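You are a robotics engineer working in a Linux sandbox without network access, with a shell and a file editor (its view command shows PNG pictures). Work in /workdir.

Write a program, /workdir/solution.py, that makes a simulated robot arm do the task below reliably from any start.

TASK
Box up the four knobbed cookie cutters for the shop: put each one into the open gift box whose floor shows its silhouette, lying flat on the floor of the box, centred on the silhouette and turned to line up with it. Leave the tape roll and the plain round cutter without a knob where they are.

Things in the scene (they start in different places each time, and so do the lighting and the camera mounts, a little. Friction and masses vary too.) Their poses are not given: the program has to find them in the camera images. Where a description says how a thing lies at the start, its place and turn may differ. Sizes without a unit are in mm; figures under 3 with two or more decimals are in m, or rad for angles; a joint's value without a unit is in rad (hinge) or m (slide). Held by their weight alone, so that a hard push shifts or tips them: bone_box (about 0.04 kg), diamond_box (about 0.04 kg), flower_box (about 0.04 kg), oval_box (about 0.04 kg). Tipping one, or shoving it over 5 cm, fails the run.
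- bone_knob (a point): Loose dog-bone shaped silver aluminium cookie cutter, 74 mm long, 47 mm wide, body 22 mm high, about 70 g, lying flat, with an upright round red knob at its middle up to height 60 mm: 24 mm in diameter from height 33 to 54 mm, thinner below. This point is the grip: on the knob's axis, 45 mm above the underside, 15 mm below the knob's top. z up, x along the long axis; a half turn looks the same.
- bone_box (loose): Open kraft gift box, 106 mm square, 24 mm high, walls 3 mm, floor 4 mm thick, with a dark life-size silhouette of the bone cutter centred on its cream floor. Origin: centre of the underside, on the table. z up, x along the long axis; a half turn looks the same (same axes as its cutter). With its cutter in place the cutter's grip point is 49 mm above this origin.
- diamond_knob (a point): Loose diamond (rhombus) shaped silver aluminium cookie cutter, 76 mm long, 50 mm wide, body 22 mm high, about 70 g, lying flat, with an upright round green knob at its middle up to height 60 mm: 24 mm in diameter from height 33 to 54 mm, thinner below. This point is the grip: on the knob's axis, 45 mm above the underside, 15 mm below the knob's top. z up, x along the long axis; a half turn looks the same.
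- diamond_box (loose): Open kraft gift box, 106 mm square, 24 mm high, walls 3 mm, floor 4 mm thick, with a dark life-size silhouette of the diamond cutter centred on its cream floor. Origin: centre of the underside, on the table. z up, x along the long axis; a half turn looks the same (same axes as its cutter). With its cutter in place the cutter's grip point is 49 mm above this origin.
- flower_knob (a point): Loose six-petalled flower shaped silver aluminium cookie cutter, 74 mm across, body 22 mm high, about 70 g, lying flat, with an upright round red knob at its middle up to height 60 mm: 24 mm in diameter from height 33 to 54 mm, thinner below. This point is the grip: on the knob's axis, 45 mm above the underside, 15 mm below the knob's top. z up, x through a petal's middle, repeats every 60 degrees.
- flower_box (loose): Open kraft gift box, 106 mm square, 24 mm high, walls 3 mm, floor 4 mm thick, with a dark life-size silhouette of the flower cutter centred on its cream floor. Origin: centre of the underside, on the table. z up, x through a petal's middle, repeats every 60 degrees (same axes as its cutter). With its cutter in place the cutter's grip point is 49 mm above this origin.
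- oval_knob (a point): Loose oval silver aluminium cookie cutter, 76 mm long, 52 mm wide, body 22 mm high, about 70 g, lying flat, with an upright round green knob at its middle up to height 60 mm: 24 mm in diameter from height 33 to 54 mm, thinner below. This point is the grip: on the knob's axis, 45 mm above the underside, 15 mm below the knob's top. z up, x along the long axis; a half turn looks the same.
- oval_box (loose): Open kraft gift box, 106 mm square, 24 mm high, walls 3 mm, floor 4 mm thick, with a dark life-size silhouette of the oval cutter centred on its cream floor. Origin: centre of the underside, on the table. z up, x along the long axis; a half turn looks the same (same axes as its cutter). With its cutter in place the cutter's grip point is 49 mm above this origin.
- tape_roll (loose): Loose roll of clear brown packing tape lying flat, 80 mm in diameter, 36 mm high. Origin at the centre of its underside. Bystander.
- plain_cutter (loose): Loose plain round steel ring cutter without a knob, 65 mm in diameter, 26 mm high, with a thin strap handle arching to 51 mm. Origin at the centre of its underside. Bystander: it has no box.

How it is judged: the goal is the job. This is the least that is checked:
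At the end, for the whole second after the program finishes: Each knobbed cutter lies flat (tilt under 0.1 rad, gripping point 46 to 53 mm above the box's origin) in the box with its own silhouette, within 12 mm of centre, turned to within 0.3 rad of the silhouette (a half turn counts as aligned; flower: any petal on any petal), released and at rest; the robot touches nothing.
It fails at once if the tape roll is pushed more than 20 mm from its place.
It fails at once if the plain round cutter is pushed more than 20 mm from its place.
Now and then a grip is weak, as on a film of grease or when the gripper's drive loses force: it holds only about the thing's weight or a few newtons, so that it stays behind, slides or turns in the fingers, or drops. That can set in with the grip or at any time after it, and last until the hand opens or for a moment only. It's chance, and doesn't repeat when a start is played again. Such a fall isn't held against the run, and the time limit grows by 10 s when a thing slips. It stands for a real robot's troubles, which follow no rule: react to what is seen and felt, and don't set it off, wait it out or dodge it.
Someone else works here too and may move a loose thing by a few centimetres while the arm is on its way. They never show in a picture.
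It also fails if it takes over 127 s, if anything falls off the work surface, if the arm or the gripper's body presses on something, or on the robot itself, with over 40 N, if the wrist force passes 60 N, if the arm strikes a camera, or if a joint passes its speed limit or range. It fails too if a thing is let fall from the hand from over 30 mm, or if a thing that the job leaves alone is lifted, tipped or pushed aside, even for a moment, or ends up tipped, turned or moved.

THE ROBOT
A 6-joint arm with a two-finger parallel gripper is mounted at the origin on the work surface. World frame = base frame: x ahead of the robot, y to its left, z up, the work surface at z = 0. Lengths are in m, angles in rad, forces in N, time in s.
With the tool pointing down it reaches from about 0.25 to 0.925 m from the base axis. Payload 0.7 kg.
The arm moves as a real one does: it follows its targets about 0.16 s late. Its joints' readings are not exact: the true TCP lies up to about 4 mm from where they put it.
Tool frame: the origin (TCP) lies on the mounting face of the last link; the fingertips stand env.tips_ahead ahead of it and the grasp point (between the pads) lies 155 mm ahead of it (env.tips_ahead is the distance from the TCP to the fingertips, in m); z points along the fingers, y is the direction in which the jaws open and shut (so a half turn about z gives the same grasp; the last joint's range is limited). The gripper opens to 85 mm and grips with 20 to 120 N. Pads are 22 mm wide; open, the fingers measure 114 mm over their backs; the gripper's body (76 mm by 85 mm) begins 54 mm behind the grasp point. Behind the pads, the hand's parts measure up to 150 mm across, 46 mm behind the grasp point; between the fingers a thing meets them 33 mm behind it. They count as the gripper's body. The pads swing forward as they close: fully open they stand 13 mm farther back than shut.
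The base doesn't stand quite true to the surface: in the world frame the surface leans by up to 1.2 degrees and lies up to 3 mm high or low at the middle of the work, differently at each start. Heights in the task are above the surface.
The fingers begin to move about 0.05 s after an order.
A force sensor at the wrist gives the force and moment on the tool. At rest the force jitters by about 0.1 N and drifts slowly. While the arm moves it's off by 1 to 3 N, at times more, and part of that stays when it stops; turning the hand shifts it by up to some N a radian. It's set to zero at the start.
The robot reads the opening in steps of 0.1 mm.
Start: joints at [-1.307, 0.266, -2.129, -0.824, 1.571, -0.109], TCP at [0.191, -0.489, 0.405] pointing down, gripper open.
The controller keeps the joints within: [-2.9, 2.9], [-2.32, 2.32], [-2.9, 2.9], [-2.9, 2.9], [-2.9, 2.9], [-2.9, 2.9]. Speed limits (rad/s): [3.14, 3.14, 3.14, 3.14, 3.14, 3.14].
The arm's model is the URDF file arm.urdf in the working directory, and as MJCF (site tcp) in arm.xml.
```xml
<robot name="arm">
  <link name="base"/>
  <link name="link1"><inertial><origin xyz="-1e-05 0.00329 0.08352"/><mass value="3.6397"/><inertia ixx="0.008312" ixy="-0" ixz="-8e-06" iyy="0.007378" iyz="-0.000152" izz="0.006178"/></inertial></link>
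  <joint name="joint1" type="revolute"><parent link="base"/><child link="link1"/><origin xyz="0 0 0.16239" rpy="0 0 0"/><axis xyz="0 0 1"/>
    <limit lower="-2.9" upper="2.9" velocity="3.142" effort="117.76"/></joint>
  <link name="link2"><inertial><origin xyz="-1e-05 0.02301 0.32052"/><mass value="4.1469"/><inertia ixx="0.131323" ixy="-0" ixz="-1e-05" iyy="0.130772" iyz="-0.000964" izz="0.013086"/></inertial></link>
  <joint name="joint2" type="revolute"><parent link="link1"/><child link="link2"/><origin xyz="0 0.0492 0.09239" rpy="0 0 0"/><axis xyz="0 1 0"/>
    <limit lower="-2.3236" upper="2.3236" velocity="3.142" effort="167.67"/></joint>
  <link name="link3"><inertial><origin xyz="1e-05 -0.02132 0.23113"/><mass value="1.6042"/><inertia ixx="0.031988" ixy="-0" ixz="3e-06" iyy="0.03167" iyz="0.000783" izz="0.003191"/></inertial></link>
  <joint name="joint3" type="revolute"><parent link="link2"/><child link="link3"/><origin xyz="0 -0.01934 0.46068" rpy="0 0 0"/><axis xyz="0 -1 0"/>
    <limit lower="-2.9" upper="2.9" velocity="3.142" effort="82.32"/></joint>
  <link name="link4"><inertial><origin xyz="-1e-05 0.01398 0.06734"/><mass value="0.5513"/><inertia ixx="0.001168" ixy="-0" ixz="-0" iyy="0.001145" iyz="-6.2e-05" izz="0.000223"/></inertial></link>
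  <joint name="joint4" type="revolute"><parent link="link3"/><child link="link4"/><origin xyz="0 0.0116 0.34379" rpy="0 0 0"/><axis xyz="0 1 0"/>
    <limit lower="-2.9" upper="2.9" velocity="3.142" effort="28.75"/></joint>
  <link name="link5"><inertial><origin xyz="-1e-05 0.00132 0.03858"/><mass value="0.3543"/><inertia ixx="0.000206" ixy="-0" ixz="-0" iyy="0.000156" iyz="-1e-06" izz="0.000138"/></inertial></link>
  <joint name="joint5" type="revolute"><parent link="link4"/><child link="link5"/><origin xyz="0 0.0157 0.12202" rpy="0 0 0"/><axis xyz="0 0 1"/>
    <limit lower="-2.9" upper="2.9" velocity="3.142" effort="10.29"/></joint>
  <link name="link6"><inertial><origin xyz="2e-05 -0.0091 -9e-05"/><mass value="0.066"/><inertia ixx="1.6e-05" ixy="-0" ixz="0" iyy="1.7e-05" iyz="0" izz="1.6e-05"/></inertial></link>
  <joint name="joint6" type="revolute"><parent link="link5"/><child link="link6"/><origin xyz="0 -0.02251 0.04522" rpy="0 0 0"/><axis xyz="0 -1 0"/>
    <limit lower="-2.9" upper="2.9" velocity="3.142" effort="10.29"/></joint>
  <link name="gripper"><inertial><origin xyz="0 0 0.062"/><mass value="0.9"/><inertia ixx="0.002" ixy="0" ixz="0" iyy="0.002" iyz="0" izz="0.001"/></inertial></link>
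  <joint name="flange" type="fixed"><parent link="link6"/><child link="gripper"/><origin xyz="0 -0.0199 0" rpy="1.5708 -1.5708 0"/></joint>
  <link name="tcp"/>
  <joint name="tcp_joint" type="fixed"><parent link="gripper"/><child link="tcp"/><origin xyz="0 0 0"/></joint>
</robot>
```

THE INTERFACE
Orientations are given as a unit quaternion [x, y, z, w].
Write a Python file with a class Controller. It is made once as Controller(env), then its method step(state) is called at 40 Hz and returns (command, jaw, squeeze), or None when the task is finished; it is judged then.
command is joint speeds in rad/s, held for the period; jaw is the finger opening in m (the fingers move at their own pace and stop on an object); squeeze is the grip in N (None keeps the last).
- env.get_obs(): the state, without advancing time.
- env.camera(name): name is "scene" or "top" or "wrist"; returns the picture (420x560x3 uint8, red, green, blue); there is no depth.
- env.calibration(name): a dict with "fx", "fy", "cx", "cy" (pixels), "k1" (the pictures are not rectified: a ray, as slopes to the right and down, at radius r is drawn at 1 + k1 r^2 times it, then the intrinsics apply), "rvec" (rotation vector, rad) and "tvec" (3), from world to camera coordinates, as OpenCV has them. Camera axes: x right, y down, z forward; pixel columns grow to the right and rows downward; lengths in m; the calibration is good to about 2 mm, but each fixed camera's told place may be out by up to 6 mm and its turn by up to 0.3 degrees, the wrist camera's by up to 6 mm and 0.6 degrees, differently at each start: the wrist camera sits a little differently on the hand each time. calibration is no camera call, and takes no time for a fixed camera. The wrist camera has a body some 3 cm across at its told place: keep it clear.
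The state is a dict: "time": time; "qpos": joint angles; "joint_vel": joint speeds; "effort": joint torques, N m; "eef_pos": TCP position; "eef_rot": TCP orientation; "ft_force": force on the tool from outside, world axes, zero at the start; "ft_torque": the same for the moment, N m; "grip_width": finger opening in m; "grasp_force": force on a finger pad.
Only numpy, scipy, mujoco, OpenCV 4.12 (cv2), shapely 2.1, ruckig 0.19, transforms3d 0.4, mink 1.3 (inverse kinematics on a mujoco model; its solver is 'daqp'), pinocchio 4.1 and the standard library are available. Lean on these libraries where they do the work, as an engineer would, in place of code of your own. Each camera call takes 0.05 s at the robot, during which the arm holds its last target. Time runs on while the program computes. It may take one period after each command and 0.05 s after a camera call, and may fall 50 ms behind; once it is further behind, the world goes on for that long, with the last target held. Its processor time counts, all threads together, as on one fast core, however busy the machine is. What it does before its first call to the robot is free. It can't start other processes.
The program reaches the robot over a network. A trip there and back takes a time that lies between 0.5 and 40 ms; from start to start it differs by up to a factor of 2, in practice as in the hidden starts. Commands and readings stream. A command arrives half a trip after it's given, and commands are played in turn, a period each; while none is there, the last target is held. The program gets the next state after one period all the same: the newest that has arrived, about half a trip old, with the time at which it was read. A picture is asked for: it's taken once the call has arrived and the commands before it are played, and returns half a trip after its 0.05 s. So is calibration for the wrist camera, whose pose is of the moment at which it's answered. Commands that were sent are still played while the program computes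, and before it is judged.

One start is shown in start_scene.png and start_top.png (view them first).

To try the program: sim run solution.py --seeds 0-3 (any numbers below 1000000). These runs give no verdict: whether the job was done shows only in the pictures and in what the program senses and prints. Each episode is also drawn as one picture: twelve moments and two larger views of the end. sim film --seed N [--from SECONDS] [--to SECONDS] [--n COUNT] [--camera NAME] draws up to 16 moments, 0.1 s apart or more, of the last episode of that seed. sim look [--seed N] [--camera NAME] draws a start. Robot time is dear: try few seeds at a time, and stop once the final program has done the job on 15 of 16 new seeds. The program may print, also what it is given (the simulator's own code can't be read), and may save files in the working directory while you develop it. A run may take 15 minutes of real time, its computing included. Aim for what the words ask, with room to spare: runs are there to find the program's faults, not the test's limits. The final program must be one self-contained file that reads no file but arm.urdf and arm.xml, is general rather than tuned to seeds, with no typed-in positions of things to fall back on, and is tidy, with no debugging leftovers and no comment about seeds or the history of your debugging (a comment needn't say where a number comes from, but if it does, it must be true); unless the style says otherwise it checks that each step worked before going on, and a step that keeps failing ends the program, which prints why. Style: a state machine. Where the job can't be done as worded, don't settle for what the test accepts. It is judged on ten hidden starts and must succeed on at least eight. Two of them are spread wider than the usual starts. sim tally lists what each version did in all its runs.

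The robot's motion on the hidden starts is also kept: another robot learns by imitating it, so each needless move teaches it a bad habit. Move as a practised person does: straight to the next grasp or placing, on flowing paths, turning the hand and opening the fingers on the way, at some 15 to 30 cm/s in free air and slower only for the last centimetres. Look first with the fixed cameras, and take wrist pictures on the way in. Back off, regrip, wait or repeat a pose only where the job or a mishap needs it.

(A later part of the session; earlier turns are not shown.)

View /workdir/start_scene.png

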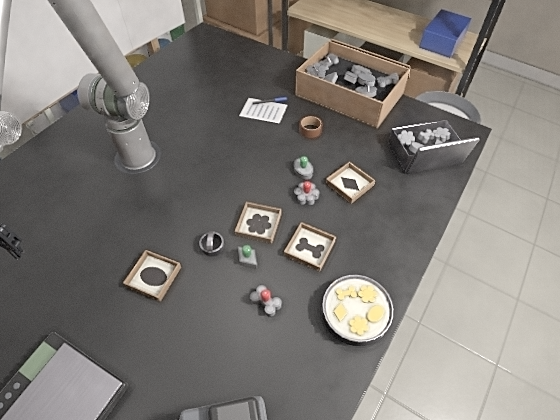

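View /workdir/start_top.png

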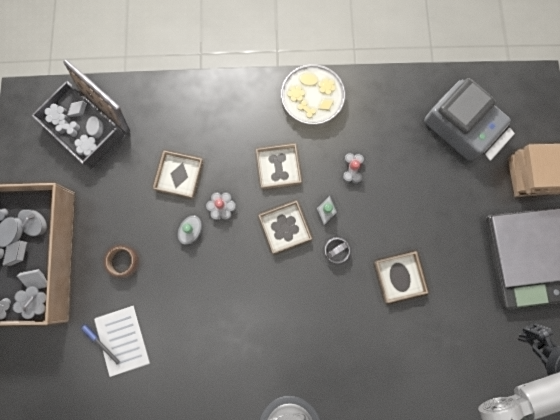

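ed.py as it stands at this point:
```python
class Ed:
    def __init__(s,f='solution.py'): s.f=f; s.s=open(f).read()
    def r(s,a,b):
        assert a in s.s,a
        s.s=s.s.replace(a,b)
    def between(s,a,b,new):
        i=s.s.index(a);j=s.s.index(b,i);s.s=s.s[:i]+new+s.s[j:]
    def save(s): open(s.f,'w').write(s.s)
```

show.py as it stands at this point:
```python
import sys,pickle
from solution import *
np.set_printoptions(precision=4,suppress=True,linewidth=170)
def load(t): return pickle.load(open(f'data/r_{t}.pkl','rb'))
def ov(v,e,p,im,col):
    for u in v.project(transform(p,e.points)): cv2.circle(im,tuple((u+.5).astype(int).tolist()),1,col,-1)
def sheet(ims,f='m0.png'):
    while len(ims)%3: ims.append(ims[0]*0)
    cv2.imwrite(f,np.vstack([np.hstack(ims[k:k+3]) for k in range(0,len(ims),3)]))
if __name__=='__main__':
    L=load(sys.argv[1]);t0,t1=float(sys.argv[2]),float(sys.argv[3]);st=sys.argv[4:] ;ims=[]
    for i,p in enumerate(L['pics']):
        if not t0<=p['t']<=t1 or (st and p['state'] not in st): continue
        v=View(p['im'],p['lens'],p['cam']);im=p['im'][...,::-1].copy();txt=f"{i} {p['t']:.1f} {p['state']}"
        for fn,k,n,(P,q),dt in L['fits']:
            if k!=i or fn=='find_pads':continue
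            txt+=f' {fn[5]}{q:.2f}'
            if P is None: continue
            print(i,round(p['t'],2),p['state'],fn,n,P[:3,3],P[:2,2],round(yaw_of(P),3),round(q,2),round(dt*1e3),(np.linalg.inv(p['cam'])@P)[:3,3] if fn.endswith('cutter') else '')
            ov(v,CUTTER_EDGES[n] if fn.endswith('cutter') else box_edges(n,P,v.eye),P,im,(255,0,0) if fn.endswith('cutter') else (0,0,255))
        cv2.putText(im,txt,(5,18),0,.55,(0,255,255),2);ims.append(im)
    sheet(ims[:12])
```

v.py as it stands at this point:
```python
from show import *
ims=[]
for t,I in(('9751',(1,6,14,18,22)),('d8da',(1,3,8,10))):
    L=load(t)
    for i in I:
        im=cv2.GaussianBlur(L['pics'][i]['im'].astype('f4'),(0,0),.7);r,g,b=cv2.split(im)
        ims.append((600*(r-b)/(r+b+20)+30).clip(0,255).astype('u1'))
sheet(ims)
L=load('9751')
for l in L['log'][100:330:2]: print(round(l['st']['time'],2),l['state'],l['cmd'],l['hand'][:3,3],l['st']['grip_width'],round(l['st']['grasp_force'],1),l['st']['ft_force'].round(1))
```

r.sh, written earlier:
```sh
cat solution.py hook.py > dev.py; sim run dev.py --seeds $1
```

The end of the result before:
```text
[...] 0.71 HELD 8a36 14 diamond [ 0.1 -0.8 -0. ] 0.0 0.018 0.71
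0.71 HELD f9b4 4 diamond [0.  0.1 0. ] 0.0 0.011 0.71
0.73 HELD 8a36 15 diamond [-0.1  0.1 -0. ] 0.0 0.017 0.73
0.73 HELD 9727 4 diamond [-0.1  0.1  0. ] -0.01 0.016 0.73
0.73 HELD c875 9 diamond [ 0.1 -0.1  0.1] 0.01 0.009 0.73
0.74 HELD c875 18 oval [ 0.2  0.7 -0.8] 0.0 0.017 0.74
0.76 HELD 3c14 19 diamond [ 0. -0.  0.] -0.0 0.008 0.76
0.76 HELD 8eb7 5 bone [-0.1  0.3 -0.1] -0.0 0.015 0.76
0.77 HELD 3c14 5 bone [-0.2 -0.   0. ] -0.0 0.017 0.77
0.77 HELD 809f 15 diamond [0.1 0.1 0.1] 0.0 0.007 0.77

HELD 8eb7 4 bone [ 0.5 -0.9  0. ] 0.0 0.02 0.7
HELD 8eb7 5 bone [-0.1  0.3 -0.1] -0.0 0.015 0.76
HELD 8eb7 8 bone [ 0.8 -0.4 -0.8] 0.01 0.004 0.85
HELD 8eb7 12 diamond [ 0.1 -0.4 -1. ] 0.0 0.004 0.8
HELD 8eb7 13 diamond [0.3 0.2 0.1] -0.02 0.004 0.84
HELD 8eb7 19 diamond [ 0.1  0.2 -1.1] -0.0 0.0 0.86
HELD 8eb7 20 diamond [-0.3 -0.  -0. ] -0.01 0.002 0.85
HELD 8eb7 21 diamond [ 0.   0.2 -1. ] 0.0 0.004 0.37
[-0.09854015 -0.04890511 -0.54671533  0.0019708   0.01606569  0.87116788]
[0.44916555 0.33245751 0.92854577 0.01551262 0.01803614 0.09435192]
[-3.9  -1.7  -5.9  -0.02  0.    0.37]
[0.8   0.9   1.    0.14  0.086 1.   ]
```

```bash
cd /workdir; python3 - <<'E'
from ed import *
e=Ed()
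e.r("        seen = trusted(cutter, expected)\n","        # If its outline stays unreadable, the screw will do: the check after release sees its turn.\n        seen = trusted(cutter, expected) or (cutter.pose is not None and self.leg.misses >= 2)\n")
e.save()
E
cat solution.py hook.py inj2.py > devdrop.py; sim run devdrop.py --seeds 23 | grep -v touch;  sh r.sh 30-32 | grep -v -e drawn -e printed
cat > sp.py <<'E'
from show import *
im=np.full((300*len(sys.argv[1:]),1800,3),255,'u1')
for k,t in enumerate(sys.argv[1:]):
    L=load(t);T=np.array([l['st']['time'] for l in L['log']]);P=np.array([l['hand'][:3,3] for l in L['log']]);V=np.linalg.norm(np.diff(P,axis=0),axis=1)/np.maximum(np.diff(T),1e-3)
    Y=np.unwrap([yaw_of(l['hand']) for l in L['log']])
    for x,y,c in((T[1:],V*800,(0,0,255)),(T,P[:,2]*1000,(255,0,0)),(T,Y*40+140,(0,150,0))): cv2.polylines(im,[np.c_[x*68,300*k+290-y].astype('i4')],False,c,1,cv2.LINE_AA)
    for p in L['pics']: cv2.circle(im,(int(p['t']*68),300*k+292),3,(0,0,0),-1)
cv2.imwrite('m0.png',im)
E
```

```text
seed 23: ran (51.47 s, 1.24 s of it while the program computed)
  peaks (forces smoothed over 0.04 s; joint_speed as a share of its limit): {'wrist_N': 21.72, 'joint_speed': 0.52}; upsets: ['bone_cutter was moved 27 mm at 1.9 s']
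  printed:
       prop bone [-0.02   0.023  0.   ] 6.4
    7.6 s: the cutter slipped out (bone)
       prop diamond [0.023 0.013 0.   ] 17.1
    18.3 s: the cutter slipped out (diamond)
    19.1 s: the cutter was not seen clearly (diamond)
       prop flower [0.01  0.026 0.   ] 32.4
    33.6 s: the cutter slipped out (flower)
       prop oval [-0.015  0.019  0.   ] 42.9
    44.1 s: the cutter slipped out (oval)
    50.0 s: all four cutters were seen in place.
       bone [-0.7 -0.1  6.3] yaw -0.002 tilt 0.009
       flower [-0.8  2.6  6. ] yaw 0.026 tilt 0.009
       diamond [-0.5  0.7  4.9] yaw -0.015 tilt 0.006
       oval [-1.4  1.3  5.1] yaw 0.009 tilt 0.005
       minq {'near_cutter': 0.0, 'held_cutter': 0.76, 'near_box': 0.71, 'find_pads': 0.69}
       tag 8eb7
seed 23 drawn, picture: /workdir/pics/film_30_23.png
1 run
seed 30: ran (25.4 s, 0.17 s of it while the program computed)
  peaks (forces smoothed over 0.04 s; joint_speed as a share of its limit): {'wrist_N': 22.84, 'joint_speed': 0.28}
       touch diamond above 8.1 push 13.8
       touch flower above 2.6 push 11.5
       touch oval above 2.4 push 13.7
       touch bone above 1.6 push 6.7
    23.9 s: all four cutters were seen in place.
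       bone [ 1.8 -1.6  6.8] yaw -0.000 tilt 0.009
       flower [1.7 1.4 6.3] yaw -0.005 tilt 0.013
       diamond [-0.6 -0.2  8.5] yaw -0.001 tilt 0.011
       oval [0.7 0.1 6. ] yaw -0.003 tilt 0.013
       minq {'near_cutter': 0.35, 'held_cutter': 0.71, 'near_box': 0.87, 'find_pads': 0.83}
       tag 211e
seed 31: ran (26.13 s, 0.3 s of it while the program computed)
  peaks (forces smoothed over 0.04 s; joint_speed as a share of its limit): {'wrist_N': 22.74, 'joint_speed': 0.24}; upsets: ['bone_cutter was moved 18 mm at 1.9 s']
       touch diamond above 2.7 push 9.0
       touch bone above 0.2 push 6.1
       touch flower above 2.2 push 7.2
       touch oval above 1.8 push 12.8
    24.6 s: all four cutters were seen in place.
       bone [-0.6 -1.   5.3] yaw 0.011 tilt 0.009
       flower [-0.1 -2.   6.3] yaw 0.006 tilt 0.014
       diamond [-0.2 -0.   6.2] yaw 0.000 tilt 0.007
       oval [-1.2 -0.5  5.4] yaw 0.004 tilt 0.007
       minq {'near_cutter': 0.28, 'held_cutter': 0.76, 'near_box': 0.83, 'find_pads': 0.66}
       tag 61be
seed 32: ran (25.29 s, 0.11 s of it while the program computed)
  peaks (forces smoothed over 0.04 s; joint_speed as a share of its limit): {'wrist_N': 17.94, 'joint_speed': 0.57}
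       touch bone above -0.5 push 13.5
       touch flower above -1.7 push 6.8
       touch diamond above 3.4 push 5.3
       touch oval above 1.3 push 11.4
    23.8 s: all four cutters were seen in place.
       bone [-0.9 -0.   5.2] yaw 0.004 tilt 0.005
       flower [0.7 0.5 4.6] yaw -0.005 tilt 0.008
       diamond [ 0.9 -2.1  4.8] yaw 0.008 tilt 0.005
       oval [-0.6 -1.4  3.1] yaw -0.011 tilt 0.007
       minq {'near_cutter': 0.36, 'held_cutter': 0.82, 'near_box': 0.84, 'find_pads': 0.82}
       tag aa27
3 run
```

```bash
cd /workdir; python3 sp.py 211e 61be aa27; sed -n '/^class Leg/,$p' solution.py; awk 'length>110{print FILENAME":"FNR": "length}' solution.py
```

View /workdir/m0.png

```text
class Leg:
    """Progress on one way in: up to the cruising height, across, and down to the goal."""

    def __init__(self, leave, cruise):
        self.leave = leave            # height from which the hand may move sideways
        self.cruise = cruise
        self.under_way = False
        self.sinking = False
        self.glanced = False          # the early picture is taken
        self.confirmed = False        # the last picture agreed with the goal
        self.looks = 0
        self.misses = 0
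        self.next_look = 0.0


class Controller:
    """Each state is a method, run once a period, that returns the next state or None to stay.

    survey -> choose -> reach -> grip -> carry -> touch_down -> release -> withdraw -> choose,
    and at last -> review -> finished. A slip leads back to reach, a thing out of sight to search.
    """

    def __init__(self, env):
        self.env = env
        self.now = env.get_obs()
        self.motion = Motion(self.now["qpos"])
        self.hand = self.motion.hand_at(self.now["qpos"])
        self.lens = self.mount = None
        self.cutters, self.boxes = {}, {}
        self.todo = set(COLOUR)
        self.unsure = set(COLOUR)     # cutters told from their twins only from afar
        self.seen_boxes = set()       # boxes whose height the wrist camera has measured
        self.upset = set()            # cutters that may not lie flat
        self.name = None              # the cutter being dealt with
        self.held = None              # its pose in the hand frame, while gripped
        self.leg = None
        self.vantage = None           # where a search looks from
        self.reviewed = set()         # cutters that the final review has sent the hand back to
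        self.jaw = OPEN
        self.tries = Counter()
        self.forces = deque(maxlen=12)
        self.state, self.since = self.survey, self.now["time"]

    def step(self, state):
        self.now = state
        self.hand = self.motion.hand_at(state["qpos"])
        self.forces.append(state["ft_force"][2])
        try:
            following = self.state()
        except GiveUp as reason:
            print(f"Giving up: {reason}.")
            return None
        if following == self.finished:
            return self.finished()
        if following:
            self.state, self.since = following, self.now["time"]
        return self.motion.joint_speeds(), self.jaw, SQUEEZE

    @property
    def elapsed(self):
        return self.now["time"] - self.since

    @property
    def push(self):
        """The upward force on the hand, over what it was a moment ago."""
        return self.forces[-1] - np.median(self.forces)

    @property
    def hand_empty(self):
        return self.now["grip_width"] < 2 * KNOB_RADIUS - 0.006

    def let_go(self):
        """Whether the opening fingers have cleared the knob."""
        if self.elapsed > 3.0:
            raise GiveUp("the fingers do not open")
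        return self.now["grip_width"] > 2 * KNOB_RADIUS + 0.006

    def mishap(self, what):
        message = f"{what} ({self.name})" if self.name else what
        print(f"{self.now['time']:.1f} s: {message}")
        self.tries[message] += 1
        if self.tries[message] >= MAX_TRIES:
            raise GiveUp(f"{message}, {MAX_TRIES} times")

    # ---- looking

    def fixed_view(self, camera):
        calibration = self.env.calibration(camera)
        return View(self.env.camera(camera), calibration, camera_pose(calibration))

    def wrist_view(self):
        """A wrist picture with the fingers masked out, and the hand's pose when it was taken."""
        before = self.now
        image = self.env.camera("wrist")
        after = self.now = self.env.get_obs()
        path = CubicHermiteSpline(*([before[key], after[key]] for key in ("time", "qpos", "joint_vel")))
        hand = self.motion.hand_at(path(after["time"] - PICTURE_AGE))
        view = View(image, self.lens, hand @ self.mount)
        view.hidden = view.covered([transform(hand, solid) for solid in finger_solids(before["grip_width"])])
        return view, hand

    def calibrate_wrist(self):
        """Shift the told camera mount so that the open pads appear where they are."""
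        self.lens = self.env.calibration("wrist")
        self.mount = np.linalg.inv(self.hand) @ camera_pose(self.lens)
        pads = find_pads(View(self.env.camera("wrist"), self.lens, self.mount), self.now["grip_width"])
        if pads.quality > 0.4:
            self.mount[:3, 3] -= pads.pose[:3, 3]

    def own_knob(self, view, expected, radius):
        """The nearest knob to the expected pose that is not this cutter's twin's, or None."""
        middle = on_axis(expected, KNOB_MIDDLE)
        twin = self.cutters[TWIN[self.name]][:3, 3]
        knobs = [knob for knob in view.knobs(COLOUR[self.name], middle[2])
                 if distance(knob.position, middle) < radius
                 and distance(knob.position, twin) > min(0.03, distance(knob.position, middle))]
        return min(knobs, key=lambda knob: distance(knob.position, middle), default=None)

    def look_at_cutter(self):
        """Update the pose of the cutter from a wrist picture; whether it was seen."""
        name, twin = self.name, TWIN[self.name]
        view, _ = self.wrist_view()
        knob = self.own_knob(view, self.cutters[name], 0.12)
        if knob is None:
            return False
        fit = near_cutter(view, name, knob, self.cutters[name], self.boxes[name][2, 3] if name in self.upset else None)
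        if name in self.unsure:
            other = near_cutter(view, twin, knob, self.cutters[name])
            if other.quality > max(fit.quality, GOOD_FIT):
                self.cutters[name], self.name, fit = self.cutters[twin], twin, other
        self.unsure -= {name, twin} if fit.quality > GOOD_FIT else set()
        name = self.name
        if not trusted(fit, self.cutters[name]):
            shift = knob.position - on_axis(self.cutters[name], KNOB_MIDDLE)
            self.cutters[name] = pose(shift) @ self.cutters[name]
            return False
        self.cutters[name] = fit.pose
        if distance(fit.pose[:3, 3], self.boxes[name][:3, 3]) < 0.025:
            if self.update_box(view, fit.pose, 0.02, False) and lies_in_place(name, fit.pose, self.boxes[name]):
                self.todo.discard(name)
        return True

    def look_at_box(self, radius=0.05):
        """Update the cutter in the hand and its box from a wrist picture; whether both were seen."""
        name = self.name
        view, hand = self.wrist_view()
        expected = hand @ self.held
        knob = self.own_knob(view, expected, 0.02)
        cutter = held_cutter(view, name, knob, expected) if knob else NO_FIT
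        # If its outline stays unreadable, the screw will do: the check after release sees its turn.
        seen = trusted(cutter, expected) or (cutter.pose is not None and self.leg.misses >= 2)
        if seen:
            self.held = np.linalg.inv(hand) @ cutter.pose
        return self.update_box(view, hand @ self.held, radius, True) and seen

    def update_box(self, view, cutter, radius, empty):
        """Fit the cutter's box to what the cutter leaves in view; whether that worked."""
        name = self.name
        box = near_box(view, name if empty else None, self.boxes[name], radius,
                       view.covered(cutter_solids(name, cutter)), name in self.seen_boxes)
        if not trusted(box, self.boxes[name]):
            return False
        self.boxes[name] = box.pose
        self.seen_boxes.add(name)
        return True

    def in_sight(self, point):
        """Whether a point is near and inside the wrist picture, clear of the fingers."""
        right, down, ahead = transform(np.linalg.inv(self.hand @ self.mount), [point])[0]
        near = distance(point, self.hand[:3, 3])
        return near < 0.02 or (near < 0.10 and abs(right) < 0.4 * ahead and -0.3 < down / ahead < 0.1)

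    # ---- goals: (grasp point, yaw, pitch)

    def pick_goal(self):
        cutter, box = self.cutters[self.name], self.boxes[self.name]
        point, yaw = on_axis(cutter, GRIP_HEIGHT), self.motion.level.goal[2]
        if tilt_of(cutter) > PROPPED_TILT:
            # Propped up on something: lean the hand with it, a pad on either side of the slope.
            yaw = nearest_yaw(bearing(cutter[:3, 2]), np.pi, yaw, point)
            return point, yaw, np.arctan2(cutter[:2, 2] @ [np.cos(yaw), np.sin(yaw)], cutter[2, 2])
        # The knob is round, so the hand turns only as far as keeps the wrist in range.
        turn = wrap(yaw_of(box) - yaw_of(cutter), SYMMETRY[self.name])
        if not self.leg.glanced:
            for middle in (bearing(box[:3, 3]) - turn, bearing(point)):
                yaw = np.clip(yaw, middle - HAND_TURN, middle + HAND_TURN)
        return point, yaw, 0.0

    def place_goal(self):
        box = self.boxes[self.name]
        lean = np.arctan2(self.held[0, 2], self.held[2, 2])
        pitch = -lean if abs(lean) > 0.06 else 0.0
        yaw = yaw_of(box) - yaw_of(hand_pose((0, 0, 0), 0, pitch) @ self.held)
        yaw = nearest_yaw(yaw, SYMMETRY[self.name], self.motion.level.goal[2], box[:3, 3])
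        offset = (hand_pose((0, 0, 0), yaw, pitch) @ self.held)[:3, 3]
        return on_axis(box, BOX_FLOOR) - offset, yaw, pitch

    def steer(self, goal, hover, aim, look, creep=0.0):
        """One period of a leg towards goal(), which look() corrects twice on the way in.

        The hand only passes below the hover height (above the goal) once it is lined up and
        a picture from just above has confirmed the goal. With creep, it slows to
        TOUCH_SPEED that far above the goal.
        """
        leg, motion = self.leg, self.motion
        point = goal()[0]
        low = leg.sinking and motion.height < point[2] + hover + BRAKING
        if leg.under_way and not leg.confirmed and self.now["time"] >= leg.next_look:
            final = low and motion.lined_up(0.008)
            if final or (not leg.glanced and self.in_sight(aim)):
                seen = look()
                leg.glanced, leg.next_look = True, self.now["time"] + 0.15
                if final:
                    leg.looks += 1
                    leg.misses += not seen
                    motion.go_over(*goal())
                    leg.confirmed = seen and motion.lined_up(0.010)

        point, yaw, pitch = goal()
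        if leg.under_way and motion.level.time_left < 0.35:
            leg.sinking = True
        leg.under_way |= motion.height >= leg.leave
        if leg.under_way:
            motion.go_over(point, yaw, pitch)
        if not leg.sinking:
            motion.go_to_height(leg.cruise)
        elif low and not leg.confirmed:
            motion.go_to_height(point[2] + hover)
        elif creep and leg.confirmed:
            motion.go_to_height(point[2] + creep, end_velocity=-TOUCH_SPEED)
        else:
            motion.go_to_height(point[2])
        return point

    # ---- states

    def survey(self):
        """Find everything with the fixed cameras."""
        if self.mount is None:
            self.calibrate_wrist()
        for camera in ("top", "scene"):
            view = self.fixed_view(camera)
            if len(self.boxes) < len(COLOUR):
                self.boxes = survey_boxes(view) | self.boxes
            if len(self.cutters) < len(COLOUR):
                self.cutters = max(self.cutters, survey_cutters(view), key=len)
            if len(self.boxes) == len(self.cutters) == len(COLOUR):
                return self.choose()
        self.mishap("the fixed cameras do not show all four cutters and boxes")
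        return None

    def choose(self):
        """Take the first cutter of the shortest round."""
        if not self.todo:
            return self.review

        def empty_way(order):
            starts = [self.hand] + [self.boxes[name] for name in order]
            return sum(distance(start[:3, 3], self.cutters[name][:3, 3]) for start, name in zip(starts, order))

        self.name = min(itertools.permutations(sorted(self.todo)), key=empty_way)[0]
        return self.start_reach()

    def start_reach(self):
        self.held, self.jaw = None, OPEN
        table = max(self.cutters[self.name][2, 3], 0.0)
        self.leg = Leg(leave=table + PICK_HOVER - 0.01, cruise=table + PICK_CRUISE)
        return self.reach

    def reach(self):
        """Bring the open fingers down round the knob."""
        knob = on_axis(self.cutters[self.name], KNOB_TOP)
        point = self.steer(self.pick_goal, PICK_HOVER - GRIP_HEIGHT, knob, self.look_at_cutter)
        if self.name not in self.todo:
            return self.choose()
        if self.leg.sinking and self.push > BUMP_FORCE:
            self.mishap("the fingers met something on the way down")
            self.upset.add(self.name)
            return self.start_reach()
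        if not self.leg.confirmed and (self.leg.misses >= 2 or self.leg.looks >= 6):
            self.mishap("the cutter was not seen clearly")
            self.upset.add(self.name)
            return self.start_search()
        if self.leg.confirmed and np.linalg.norm(self.hand[:3, 3] - point) < 0.007:
            self.jaw = 0.0
            return self.grip
        return self.check_time()

    def grip(self):
        """Close the fingers and feel for the knob."""
        width = self.now["grip_width"]
        on_knob = abs(width - 2 * KNOB_RADIUS) < 0.004
        if on_knob and self.now["grasp_force"] > 0.5 * SQUEEZE:
            self.held = np.linalg.inv(self.hand) @ self.cutters[self.name]
            self.held[1, 3] = 0.0
            return self.start_carry()
        if on_knob and self.elapsed > 0.7:
            self.mishap("the grip is weak")
            self.jaw = OPEN
            return self.regrip
        if width < 2 * KNOB_RADIUS - 0.004 or self.elapsed > 1.2:
            self.mishap("the fingers did not close on the knob")
            self.upset.add(self.name)
            return self.start_reach()
        return None

    def regrip(self):
        if not self.let_go():
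            return None
        self.jaw = 0.0
        return self.grip

    def start_carry(self):
        cutter, box = self.cutters[self.name], self.boxes[self.name]
        table = max(cutter[2, 3] if tilt_of(cutter) < PROPPED_TILT else 0.0, box[2, 3], 0.0)
        inside = distance(self.hand[:3, 3], box[:3, 3]) < 0.03
        cruise = table + (PLACE_HOVER + BRAKING if inside else PLACE_CRUISE) + GRIP_HEIGHT
        self.leg = Leg(leave=min(cutter[2, 3] + LIFT_CLEAR + GRIP_HEIGHT, cruise - 0.005), cruise=cruise)
        return self.carry

    def carry(self):
        """Take the cutter over its box and down between the walls."""
        if self.hand_empty:
            return self.lost()
        if not self.leg.under_way and self.now["grasp_force"] < 0.4 * SQUEEZE:
            self.mishap("the grip went weak while lifting")
            self.motion.go_to_height(self.motion.height + self.motion.upright.velocity[0] * 0.13)
            return self.put_back
        box = self.boxes[self.name]
        self.steer(self.place_goal, PLACE_HOVER - BOX_FLOOR, box[:3, 3], self.look_at_box, CREEP)
        if self.leg.sinking and self.push > BUMP_FORCE:
            self.mishap("the cutter met something on the way down")
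            return self.start_carry()
        if not self.leg.confirmed and (self.leg.misses >= 3 or self.leg.looks >= 8):
            self.mishap("the box or the held cutter was not seen clearly")
            return self.start_search()
        if self.leg.confirmed and self.motion.upright.time_left == 0:
            return self.touch_down
        return self.check_time()

    def put_back(self):
        """Stop lifting and, if the cutter has come along, set it down again for a fresh grip."""
        if self.hand_empty:
            return self.lost()
        if self.elapsed < 0.5:
            return None
        height = on_axis(self.cutters[self.name], GRIP_HEIGHT)[2]
        self.motion.go_to_height(height, 2 * TOUCH_SPEED)
        if self.push > TOUCH_FORCE or self.hand[2, 3] < height + 0.004:
            return self.start_reach()
        return self.check_time()

    def lost(self):
        """The cutter has left the fingers: go back to where it should have landed."""
        self.mishap("the cutter slipped out")
        cutter = self.cutters[self.name]
        if distance(self.hand[:3, 3], on_axis(cutter, GRIP_HEIGHT)) > 0.01:
            # It flies on with the hand, and may come to lie on the table or on a box wall.
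            place = self.hand[:3, 3] + 0.07 * self.motion.velocity_at(self.now["qpos"], self.now["joint_vel"])
            place[2] = self.boxes[self.name][2, 3] + BOX_RIM / 2
            self.cutters[self.name] = pose(place, (0, 0, yaw_of(self.hand @ self.held)))
        self.upset.add(self.name)
        following = self.start_reach()
        self.leg.next_look = self.now["time"] + 0.3
        return following

    def touch_down(self):
        """Sink slowly until the floor is felt."""
        point = self.place_goal()[0]
        above = self.hand[2, 3] - point[2]
        if self.hand_empty:
            return self.lost()
        self.motion.go_to_height(point[2] - 0.008, TOUCH_SPEED)
        if above > 0.012 and self.push > BUMP_FORCE:
            self.mishap("the cutter met something on the way down")
            return self.start_carry()
        if (above < 0.012 and self.push > TOUCH_FORCE) or above < -0.005 or self.elapsed > 1.5:
            self.motion.go_to_height(self.hand[2, 3])
            self.cutters[self.name] = self.hand @ self.held
            self.held, self.jaw = None, OPEN
            return self.release
        return None

    def release(self):
        if not self.let_go():
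            return None
        self.motion.go_to_height(max(self.boxes[self.name][2, 3], 0.0) + PICK_CRUISE)
        return self.withdraw

    def withdraw(self):
        """Rise, and see on the way up whether the cutter lies as it should."""
        if self.motion.height < self.boxes[self.name][2, 3] + PICK_HOVER:
            return None
        seen = self.look_at_cutter()
        if self.name not in self.todo:
            return self.choose()
        self.mishap("the cutter does not lie in place" if seen else "the placed cutter was not seen")
        self.upset.add(self.name)
        return self.start_reach()

    def start_search(self):
        back = 0.05 * np.array([np.cos(self.motion.yaw), np.sin(self.motion.yaw)])
        self.vantage = self.motion.level.position[:2] - back
        self.motion.go_to_height(SEARCH_HEIGHT)
        return self.search

    def search(self):
        """Draw up and back for a wider view of a thing that was not where it was expected."""
        if self.held is not None and self.hand_empty:
            return self.lost()
        if self.motion.height > PLACE_CRUISE + GRIP_HEIGHT:
            self.motion.go_over(self.vantage, self.motion.yaw)
        if distance(self.hand[:3, 3], self.vantage) > 0.008:
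            return self.check_time()
        if self.held is not None:
            self.look_at_box(0.09)
            return self.start_carry()
        for view in itertools.chain([self.wrist_view()[0]], map(self.fixed_view, ("top", "scene"))):
            knob = self.own_knob(view, self.cutters[self.name], 0.35)
            if knob:
                self.cutters[self.name][:2, 3] = knob.position[:2]
                break
        return self.start_reach()

    def review(self):
        """With the hand clear, see from above that no boxed cutter has since been shifted."""
        if self.motion.upright.time_left > 0:
            return None
        view = self.fixed_view("top")
        for name, box in self.boxes.items():
            self.name = name
            knob = self.own_knob(view, self.cutters[name], 0.06)
            if knob is None or name in self.reviewed:
                continue
            seen = far_filled_box(view, box)
            if seen.quality > 0.7 and distance(knob.position, seen.pose[:3, 3]) > 0.011:
                self.mishap("a boxed cutter seems shifted")
                self.boxes[name] = seen.pose
                self.cutters[name][:2, 3] = knob.position[:2]
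                self.todo.add(name)
                self.reviewed.add(name)
        return self.choose() if self.todo else self.finished

    def finished(self):
        print(f"{self.now['time']:.1f} s: all four cutters were seen in place.")

    def check_time(self):
        if self.elapsed > 12.0:
            raise GiveUp(f"the arm does not arrive ({self.name})")
solution.py:537: 111
solution.py:582: 116
solution.py:676: 112
solution.py:694: 112
solution.py:713: 114
solution.py:728: 114
solution.py:866: 119
solution.py:879: 112
solution.py:999: 111
```

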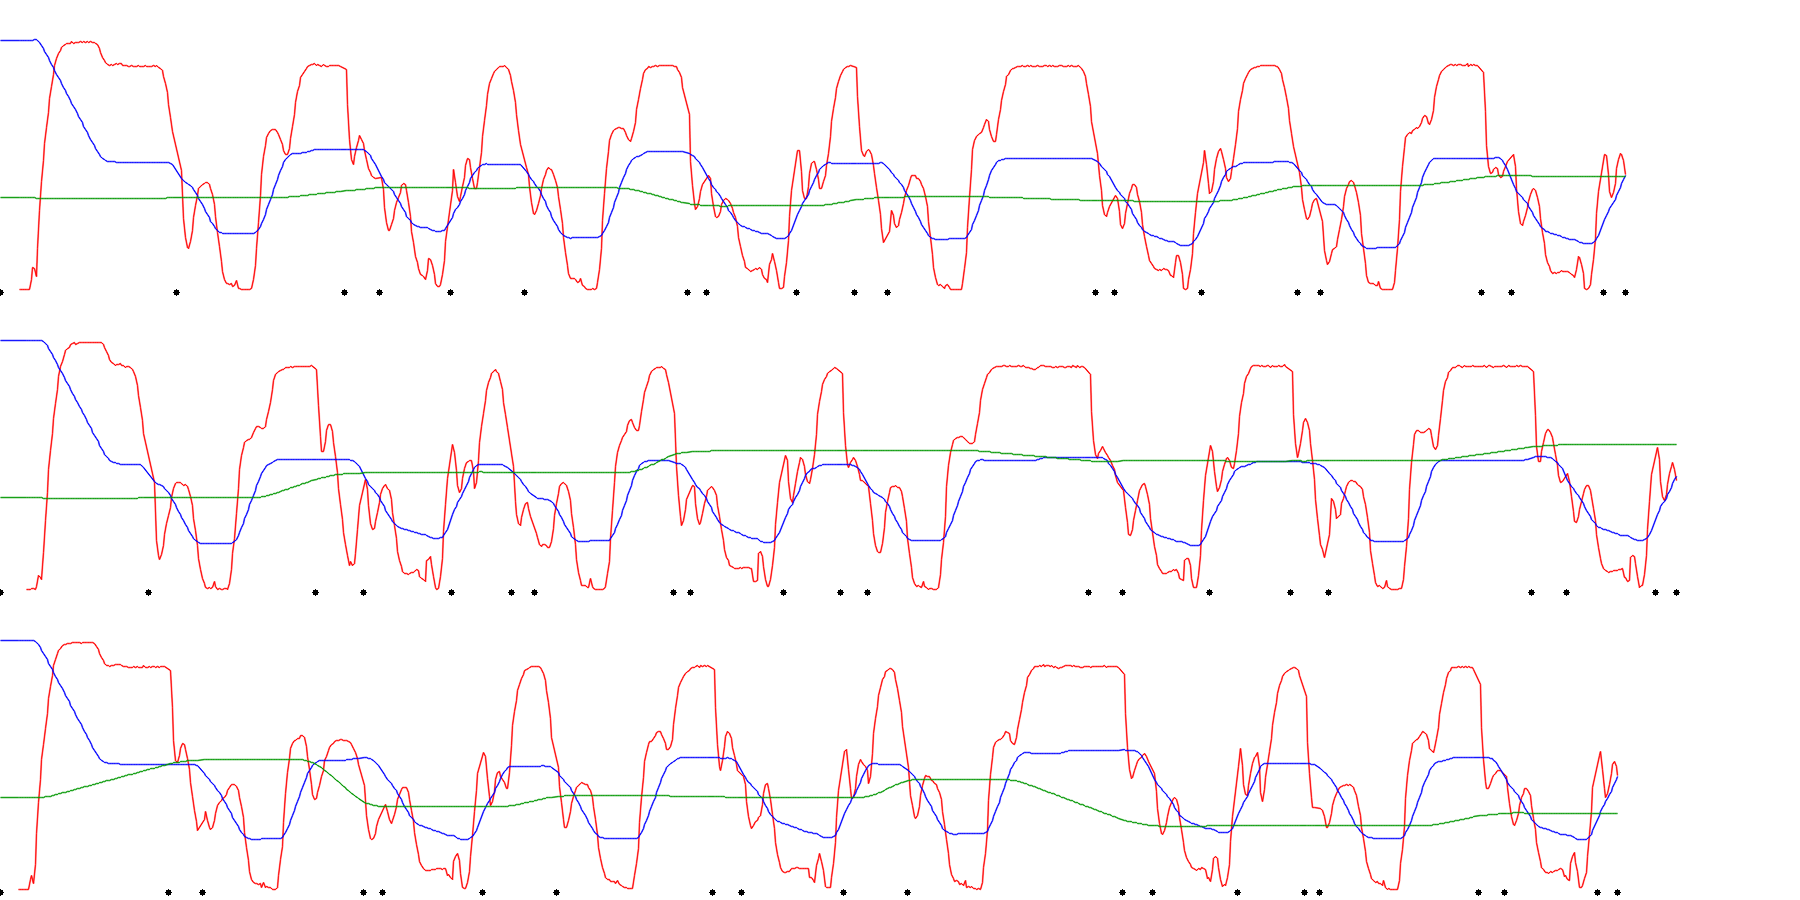

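```bash
cd /workdir; cat > v.py <<'E'
from show import *
L=load('9751');P=[p for p in L['pics'] if p['state']=='review'][-2:]
a=cv2.resize(P[0]['im'][40:340,0:200,::-1],None,fx=3,fy=3,interpolation=2);b=cv2.resize(P[1]['im'][0:300,280:520,::-1],None,fx=3,fy=3,interpolation=2)
cv2.imwrite('z.png',np.hstack([a,b]))
E
python3 v.py
```

View /workdir/z.png

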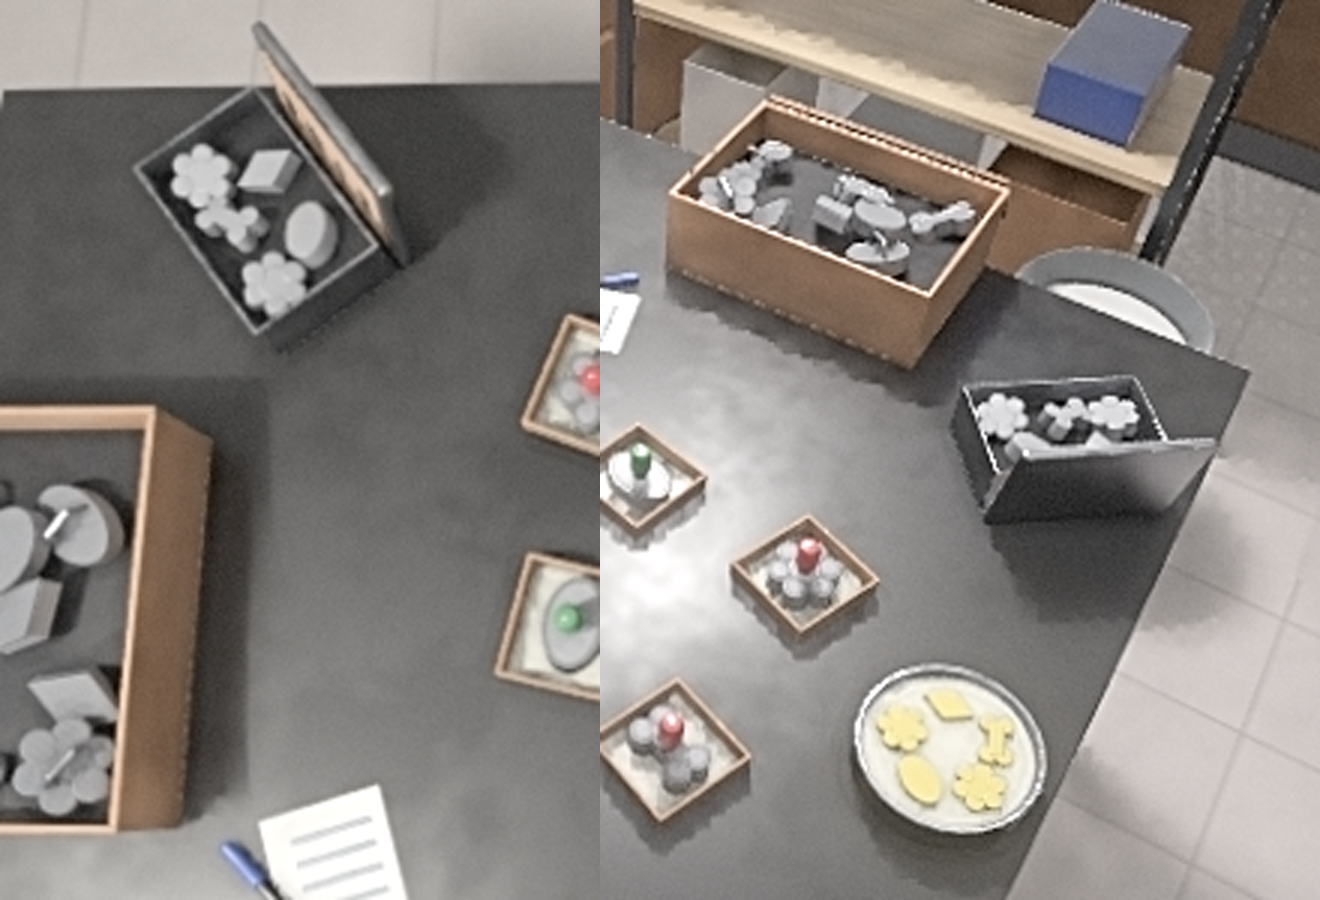

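```bash
cd /workdir; cat > v.py <<'E'
from show import *
L=load('9751');P=[p for p in L['pics'] if p['state']=='review'][-2:];V=[View(p['im'],p['lens'],p['cam']) for p in P]
for n,a,b in(('lid',(386,188),(1022,450)),('crate',(155,407),(928,295))):
    a=(a[0]/3,a[1]/3+40);b=((b[0]-600)/3+280,b[1]/3)
    z=min(np.arange(0,.3,.002),key=lambda z:distance(V[0].point_at(a,z),V[1].point_at(b,z)));print(n,V[0].point_at(a,z),V[1].point_at(b,z))
E
python3 v.py
```

```text
lid [0.7889 0.3666 0.152 ] [0.7851 0.3646 0.152 ]
crate [0.6112 0.5508 0.134 ] [0.6098 0.5503 0.134 ]
```

```bash
cd /workdir; python3 - <<'E'
from ed import *
e=Ed()
e.r("twin) > min(0.03, distance","twin) > min(0.045, distance")
e.r('''        if not self.leg.under_way and self.now["grasp_force"] < 0.4 * SQUEEZE:''','''        if not self.leg.under_way and self.over_pick and self.now["grasp_force"] < 0.4 * SQUEEZE:''')
e.r('''        cutter = self.cutters[self.name]
        if distance(self.hand[:3, 3], on_axis(cutter, GRIP_HEIGHT)) > 0.01:
''','''        if not self.over_pick:
''')
e.r('''    def let_go(self):''','''    @property
    def over_pick(self):
        """Whether the hand is still over the place where it took hold of the cutter."""
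        return distance(self.hand[:3, 3], on_axis(self.cutters[self.name], GRIP_HEIGHT)) < 0.01

    def check_time(self):
        if self.elapsed > 12.0:
            raise GiveUp(f"the arm does not arrive ({self.name})")

    def let_go(self):''')
e.s=e.s[:e.s.rindex("\n    def check_time")]
e.r('''    def mishap(self, what):
''','''    def mishap(self, what):
        """Report a failed step, and give up if the same one keeps failing."""
''')
e.r('''        fit = near_cutter(view, name, knob, self.cutters[name], self.boxes[name][2, 3] if name in self.upset else None)
''','''        table = self.boxes[name][2, 3] if name in self.upset else None
        fit = near_cutter(view, name, knob, self.cutters[name], table)
''')
e.r('''        self.unsure -= {name, twin} if fit.quality > GOOD_FIT else set()
        name = self.name
''','''        if fit.quality > GOOD_FIT:
            self.unsure -= {name, twin}
        name = self.name
''')
e.r('''        if distance(fit.pose[:3, 3], self.boxes[name][:3, 3]) < 0.025:
            if self.update_box(view, fit.pose, 0.02, False) and lies_in_place(name, fit.pose, self.boxes[name]):
                self.todo.discard(name)
''','''        if (distance(fit.pose[:3, 3], self.boxes[name][:3, 3]) < 0.025
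                and self.update_box(view, fit.pose, 0.02, empty=False)
                and lies_in_place(name, fit.pose, self.boxes[name])):
            self.todo.discard(name)
''')
e.r("radius, True) and seen","radius, empty=True) and seen")
e.r('''            return sum(distance(start[:3, 3], self.cutters[name][:3, 3]) for start, name in zip(starts, order))''','''            return sum(distance(start[:3, 3], self.cutters[name][:3, 3])
                       for start, name in zip(starts, order))''')
e.r('''        return self.view.search(thinned(CUTTER_EDGES[self.name], stride), poses, 0.0, 1, self.view.hidden).pose''','''        edges = thinned(CUTTER_EDGES[self.name], stride)
        return self.view.search(edges, poses, 0.0, 1, self.view.hidden).pose''')
e.r('''        return swung if swung.quality > GOOD_FIT and abs(on_axis(swung.pose, KNOB_TOP)[2] - height) < 0.005 else fit''','''        same_height = abs(on_axis(swung.pose, KNOB_TOP)[2] - height) < 0.005
        return swung if swung.quality > GOOD_FIT and same_height else fit''')
e.r('''            self.position, self.velocity, self.acceleration = map(np.array, self.trajectory.at_time(self.clock))''','''            self.position, self.velocity, self.acceleration = np.array(self.trajectory.at_time(self.clock))''')
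e.r('''        return self.sensed.get_transform_frame_to_world("tcp", "site").as_matrix() @ np.linalg.inv(TOOL_IN_HAND)''','''        tool = self.sensed.get_transform_frame_to_world("tcp", "site").as_matrix()
        return tool @ np.linalg.inv(TOOL_IN_HAND)''')
e.r('''        self.upright.aim([height], [speed or (CLIMB_SPEED if height > self.height else SINK_SPEED)], end_velocity)''','''        speed = speed or (CLIMB_SPEED if height > self.height else SINK_SPEED)
        self.upright.aim([height], [speed], end_velocity)''')
e.r('''            self.target.integrate_inplace(
                mink.solve_ik(self.target, [self.task], PERIOD, "daqp", damping=1e-6, limits=self.limits), PERIOD)''','''            step = mink.solve_ik(self.target, [self.task], PERIOD, "daqp", damping=1e-6, limits=self.limits)
            self.target.integrate_inplace(step, PERIOD)''')
e.r('''    and at last -> review -> finished. A slip leads back to reach, a thing out of sight to search.
''','''    and at last -> review -> finished. A weak grip leads to regrip or put_back, a slip or a
    misplaced cutter back to reach, and a thing out of sight to search.
''')
e.r('self.mishap("the cutter was not seen clearly")','self.mishap("the cutter was not seen standing up")')
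e.r("        if pads.quality > 0.4:","        if pads.quality > FAIR_FIT:")
e.r('''        """One period of a leg towards goal(), which look() corrects twice on the way in.

        The hand only passes below the hover height (above the goal) once it is lined up and
        a picture from just above has confirmed the goal. With creep, it slows to
        TOUCH_SPEED that far above the goal.
''','''        """One period of a leg towards goal(), which look() corrects on the way in.

        An early picture is taken when the point aim comes into sight. The hand only passes
        below the hover height (above the goal) once it is lined up and a picture from just
        above has confirmed the goal. With creep, it slows to TOUCH_SPEED that far above it.
''')
e.r('''            self.motion.go_to_height(self.motion.height + self.motion.upright.velocity[0] * 0.13)''','''            self.motion.stop_climbing()''')
e.r('''    def lined_up(''','''    def stop_climbing(self):
        """Aim for about the height at which braking ends."""
        self.go_to_height(self.height + 0.13 * self.upright.velocity[0])

    def lined_up(''')
e.save()
E
tail -5 solution.py; python3 -m pyflakes solution.py 2>/dev/null; grep -n "NO_FIT\|UPRIGHT\|BODY_TOP\|CLIMB" solution.py | wc -l; sim run solution.py --seeds 1000-1007
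```

```text
                self.reviewed.add(name)
        return self.choose() if self.todo else self.finished

    def finished(self):
        print(f"{self.now['time']:.1f} s: all four cutters were seen in place.")
12
seed 1000: ran (27.62 s, 0.17 s of it while the program computed)
  peaks (forces smoothed over 0.04 s; joint_speed as a share of its limit): {'wrist_N': 16.29, 'joint_speed': 0.41}; upsets: ['bone_cutter was moved 30 mm at 1.4 s']
  printed:
    13.6 s: the grip went weak while lifting (bone)
    26.2 s: all four cutters were seen in place.
seed 1001: ran (26.58 s, 0.19 s of it while the program computed)
  peaks (forces smoothed over 0.04 s; joint_speed as a share of its limit): {'wrist_N': 20.42, 'joint_speed': 0.48}; upsets: ['bone_cutter was moved 31 mm at 6.4 s']
  printed:
    25.2 s: all four cutters were seen in place.
seed 1002: ran (29.72 s, 0.24 s of it while the program computed)
  peaks (forces smoothed over 0.04 s; joint_speed as a share of its limit): {'wrist_N': 45.42, 'joint_speed': 0.49}
  printed:
    18.6 s: the cutter met something on the way down (diamond)
    26.8 s: a boxed cutter seems shifted (diamond)
    28.4 s: all four cutters were seen in place.
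seed 1003: ran (27.09 s, 0.17 s of it while the program computed)
  peaks (forces smoothed over 0.04 s; joint_speed as a share of its limit): {'wrist_N': 23.47, 'joint_speed': 0.32}; upsets: ['bone_cutter was moved 34 mm at 4.3 s']
  printed:
    20.4 s: the grip went weak while lifting (bone)
    20.6 s: the cutter slipped out (bone)
    25.7 s: all four cutters were seen in place.
seed 1004: ran (25.87 s, 0.15 s of it while the program computed)
  peaks (forces smoothed over 0.04 s; joint_speed as a share of its limit): {'wrist_N': 24.08, 'joint_speed': 0.57}; upsets: ['bone_cutter was moved 32 mm at 1.4 s']
  printed:
    24.5 s: all four cutters were seen in place.
seed 1005: ran (26.19 s, 0.12 s of it while the program computed)
  peaks (forces smoothed over 0.04 s; joint_speed as a share of its limit): {'wrist_N': 26.76, 'joint_speed': 0.44}
  printed:
    24.8 s: all four cutters were seen in place.
seed 1006: ran (25.74 s, 0.12 s of it while the program computed)
  peaks (forces smoothed over 0.04 s; joint_speed as a share of its limit): {'wrist_N': 21.14, 'joint_speed': 0.23}; upsets: ['bone_cutter was moved 27 mm at 4.2 s']
  printed:
    24.4 s: all four cutters were seen in place.
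seed 1007: ran (40.16 s, 0.39 s of it while the program computed)
  peaks (forces smoothed over 0.04 s; joint_speed as a share of its limit): {'wrist_N': 22.38, 'joint_speed': 0.36}; upsets: ['bone_cutter was moved 19 mm at 17.2 s']
  printed:
    2.9 s: the grip went weak while lifting (flower)
    3.2 s: the cutter slipped out (flower)
    19.5 s: the cutter does not lie in place (oval)
    23.3 s: the cutter does not lie in place (oval)
    27.2 s: the cutter does not lie in place (oval)
    31.1 s: the cutter does not lie in place (oval)
    35.1 s: the cutter does not lie in place (oval)
    38.9 s: the cutter does not lie in place (oval)
    Giving up: the cutter does not lie in place (oval), 6 times.
seed 1000 drawn, picture: /workdir/pics/film_41_1000.png
seed 1001 drawn, picture: /workdir/pics/film_41_1001.png
seed 1002 drawn, picture: /workdir/pics/film_41_1002.png
seed 1003 drawn, picture: /workdir/pics/film_41_1003.png
seed 1004 drawn, picture: /workdir/pics/film_41_1004.png
seed 1005 drawn, picture: /workdir/pics/film_41_1005.png
seed 1006 drawn, picture: /workdir/pics/film_41_1006.png
seed 1007 drawn, picture: /workdir/pics/film_41_1007.png
8 run
```

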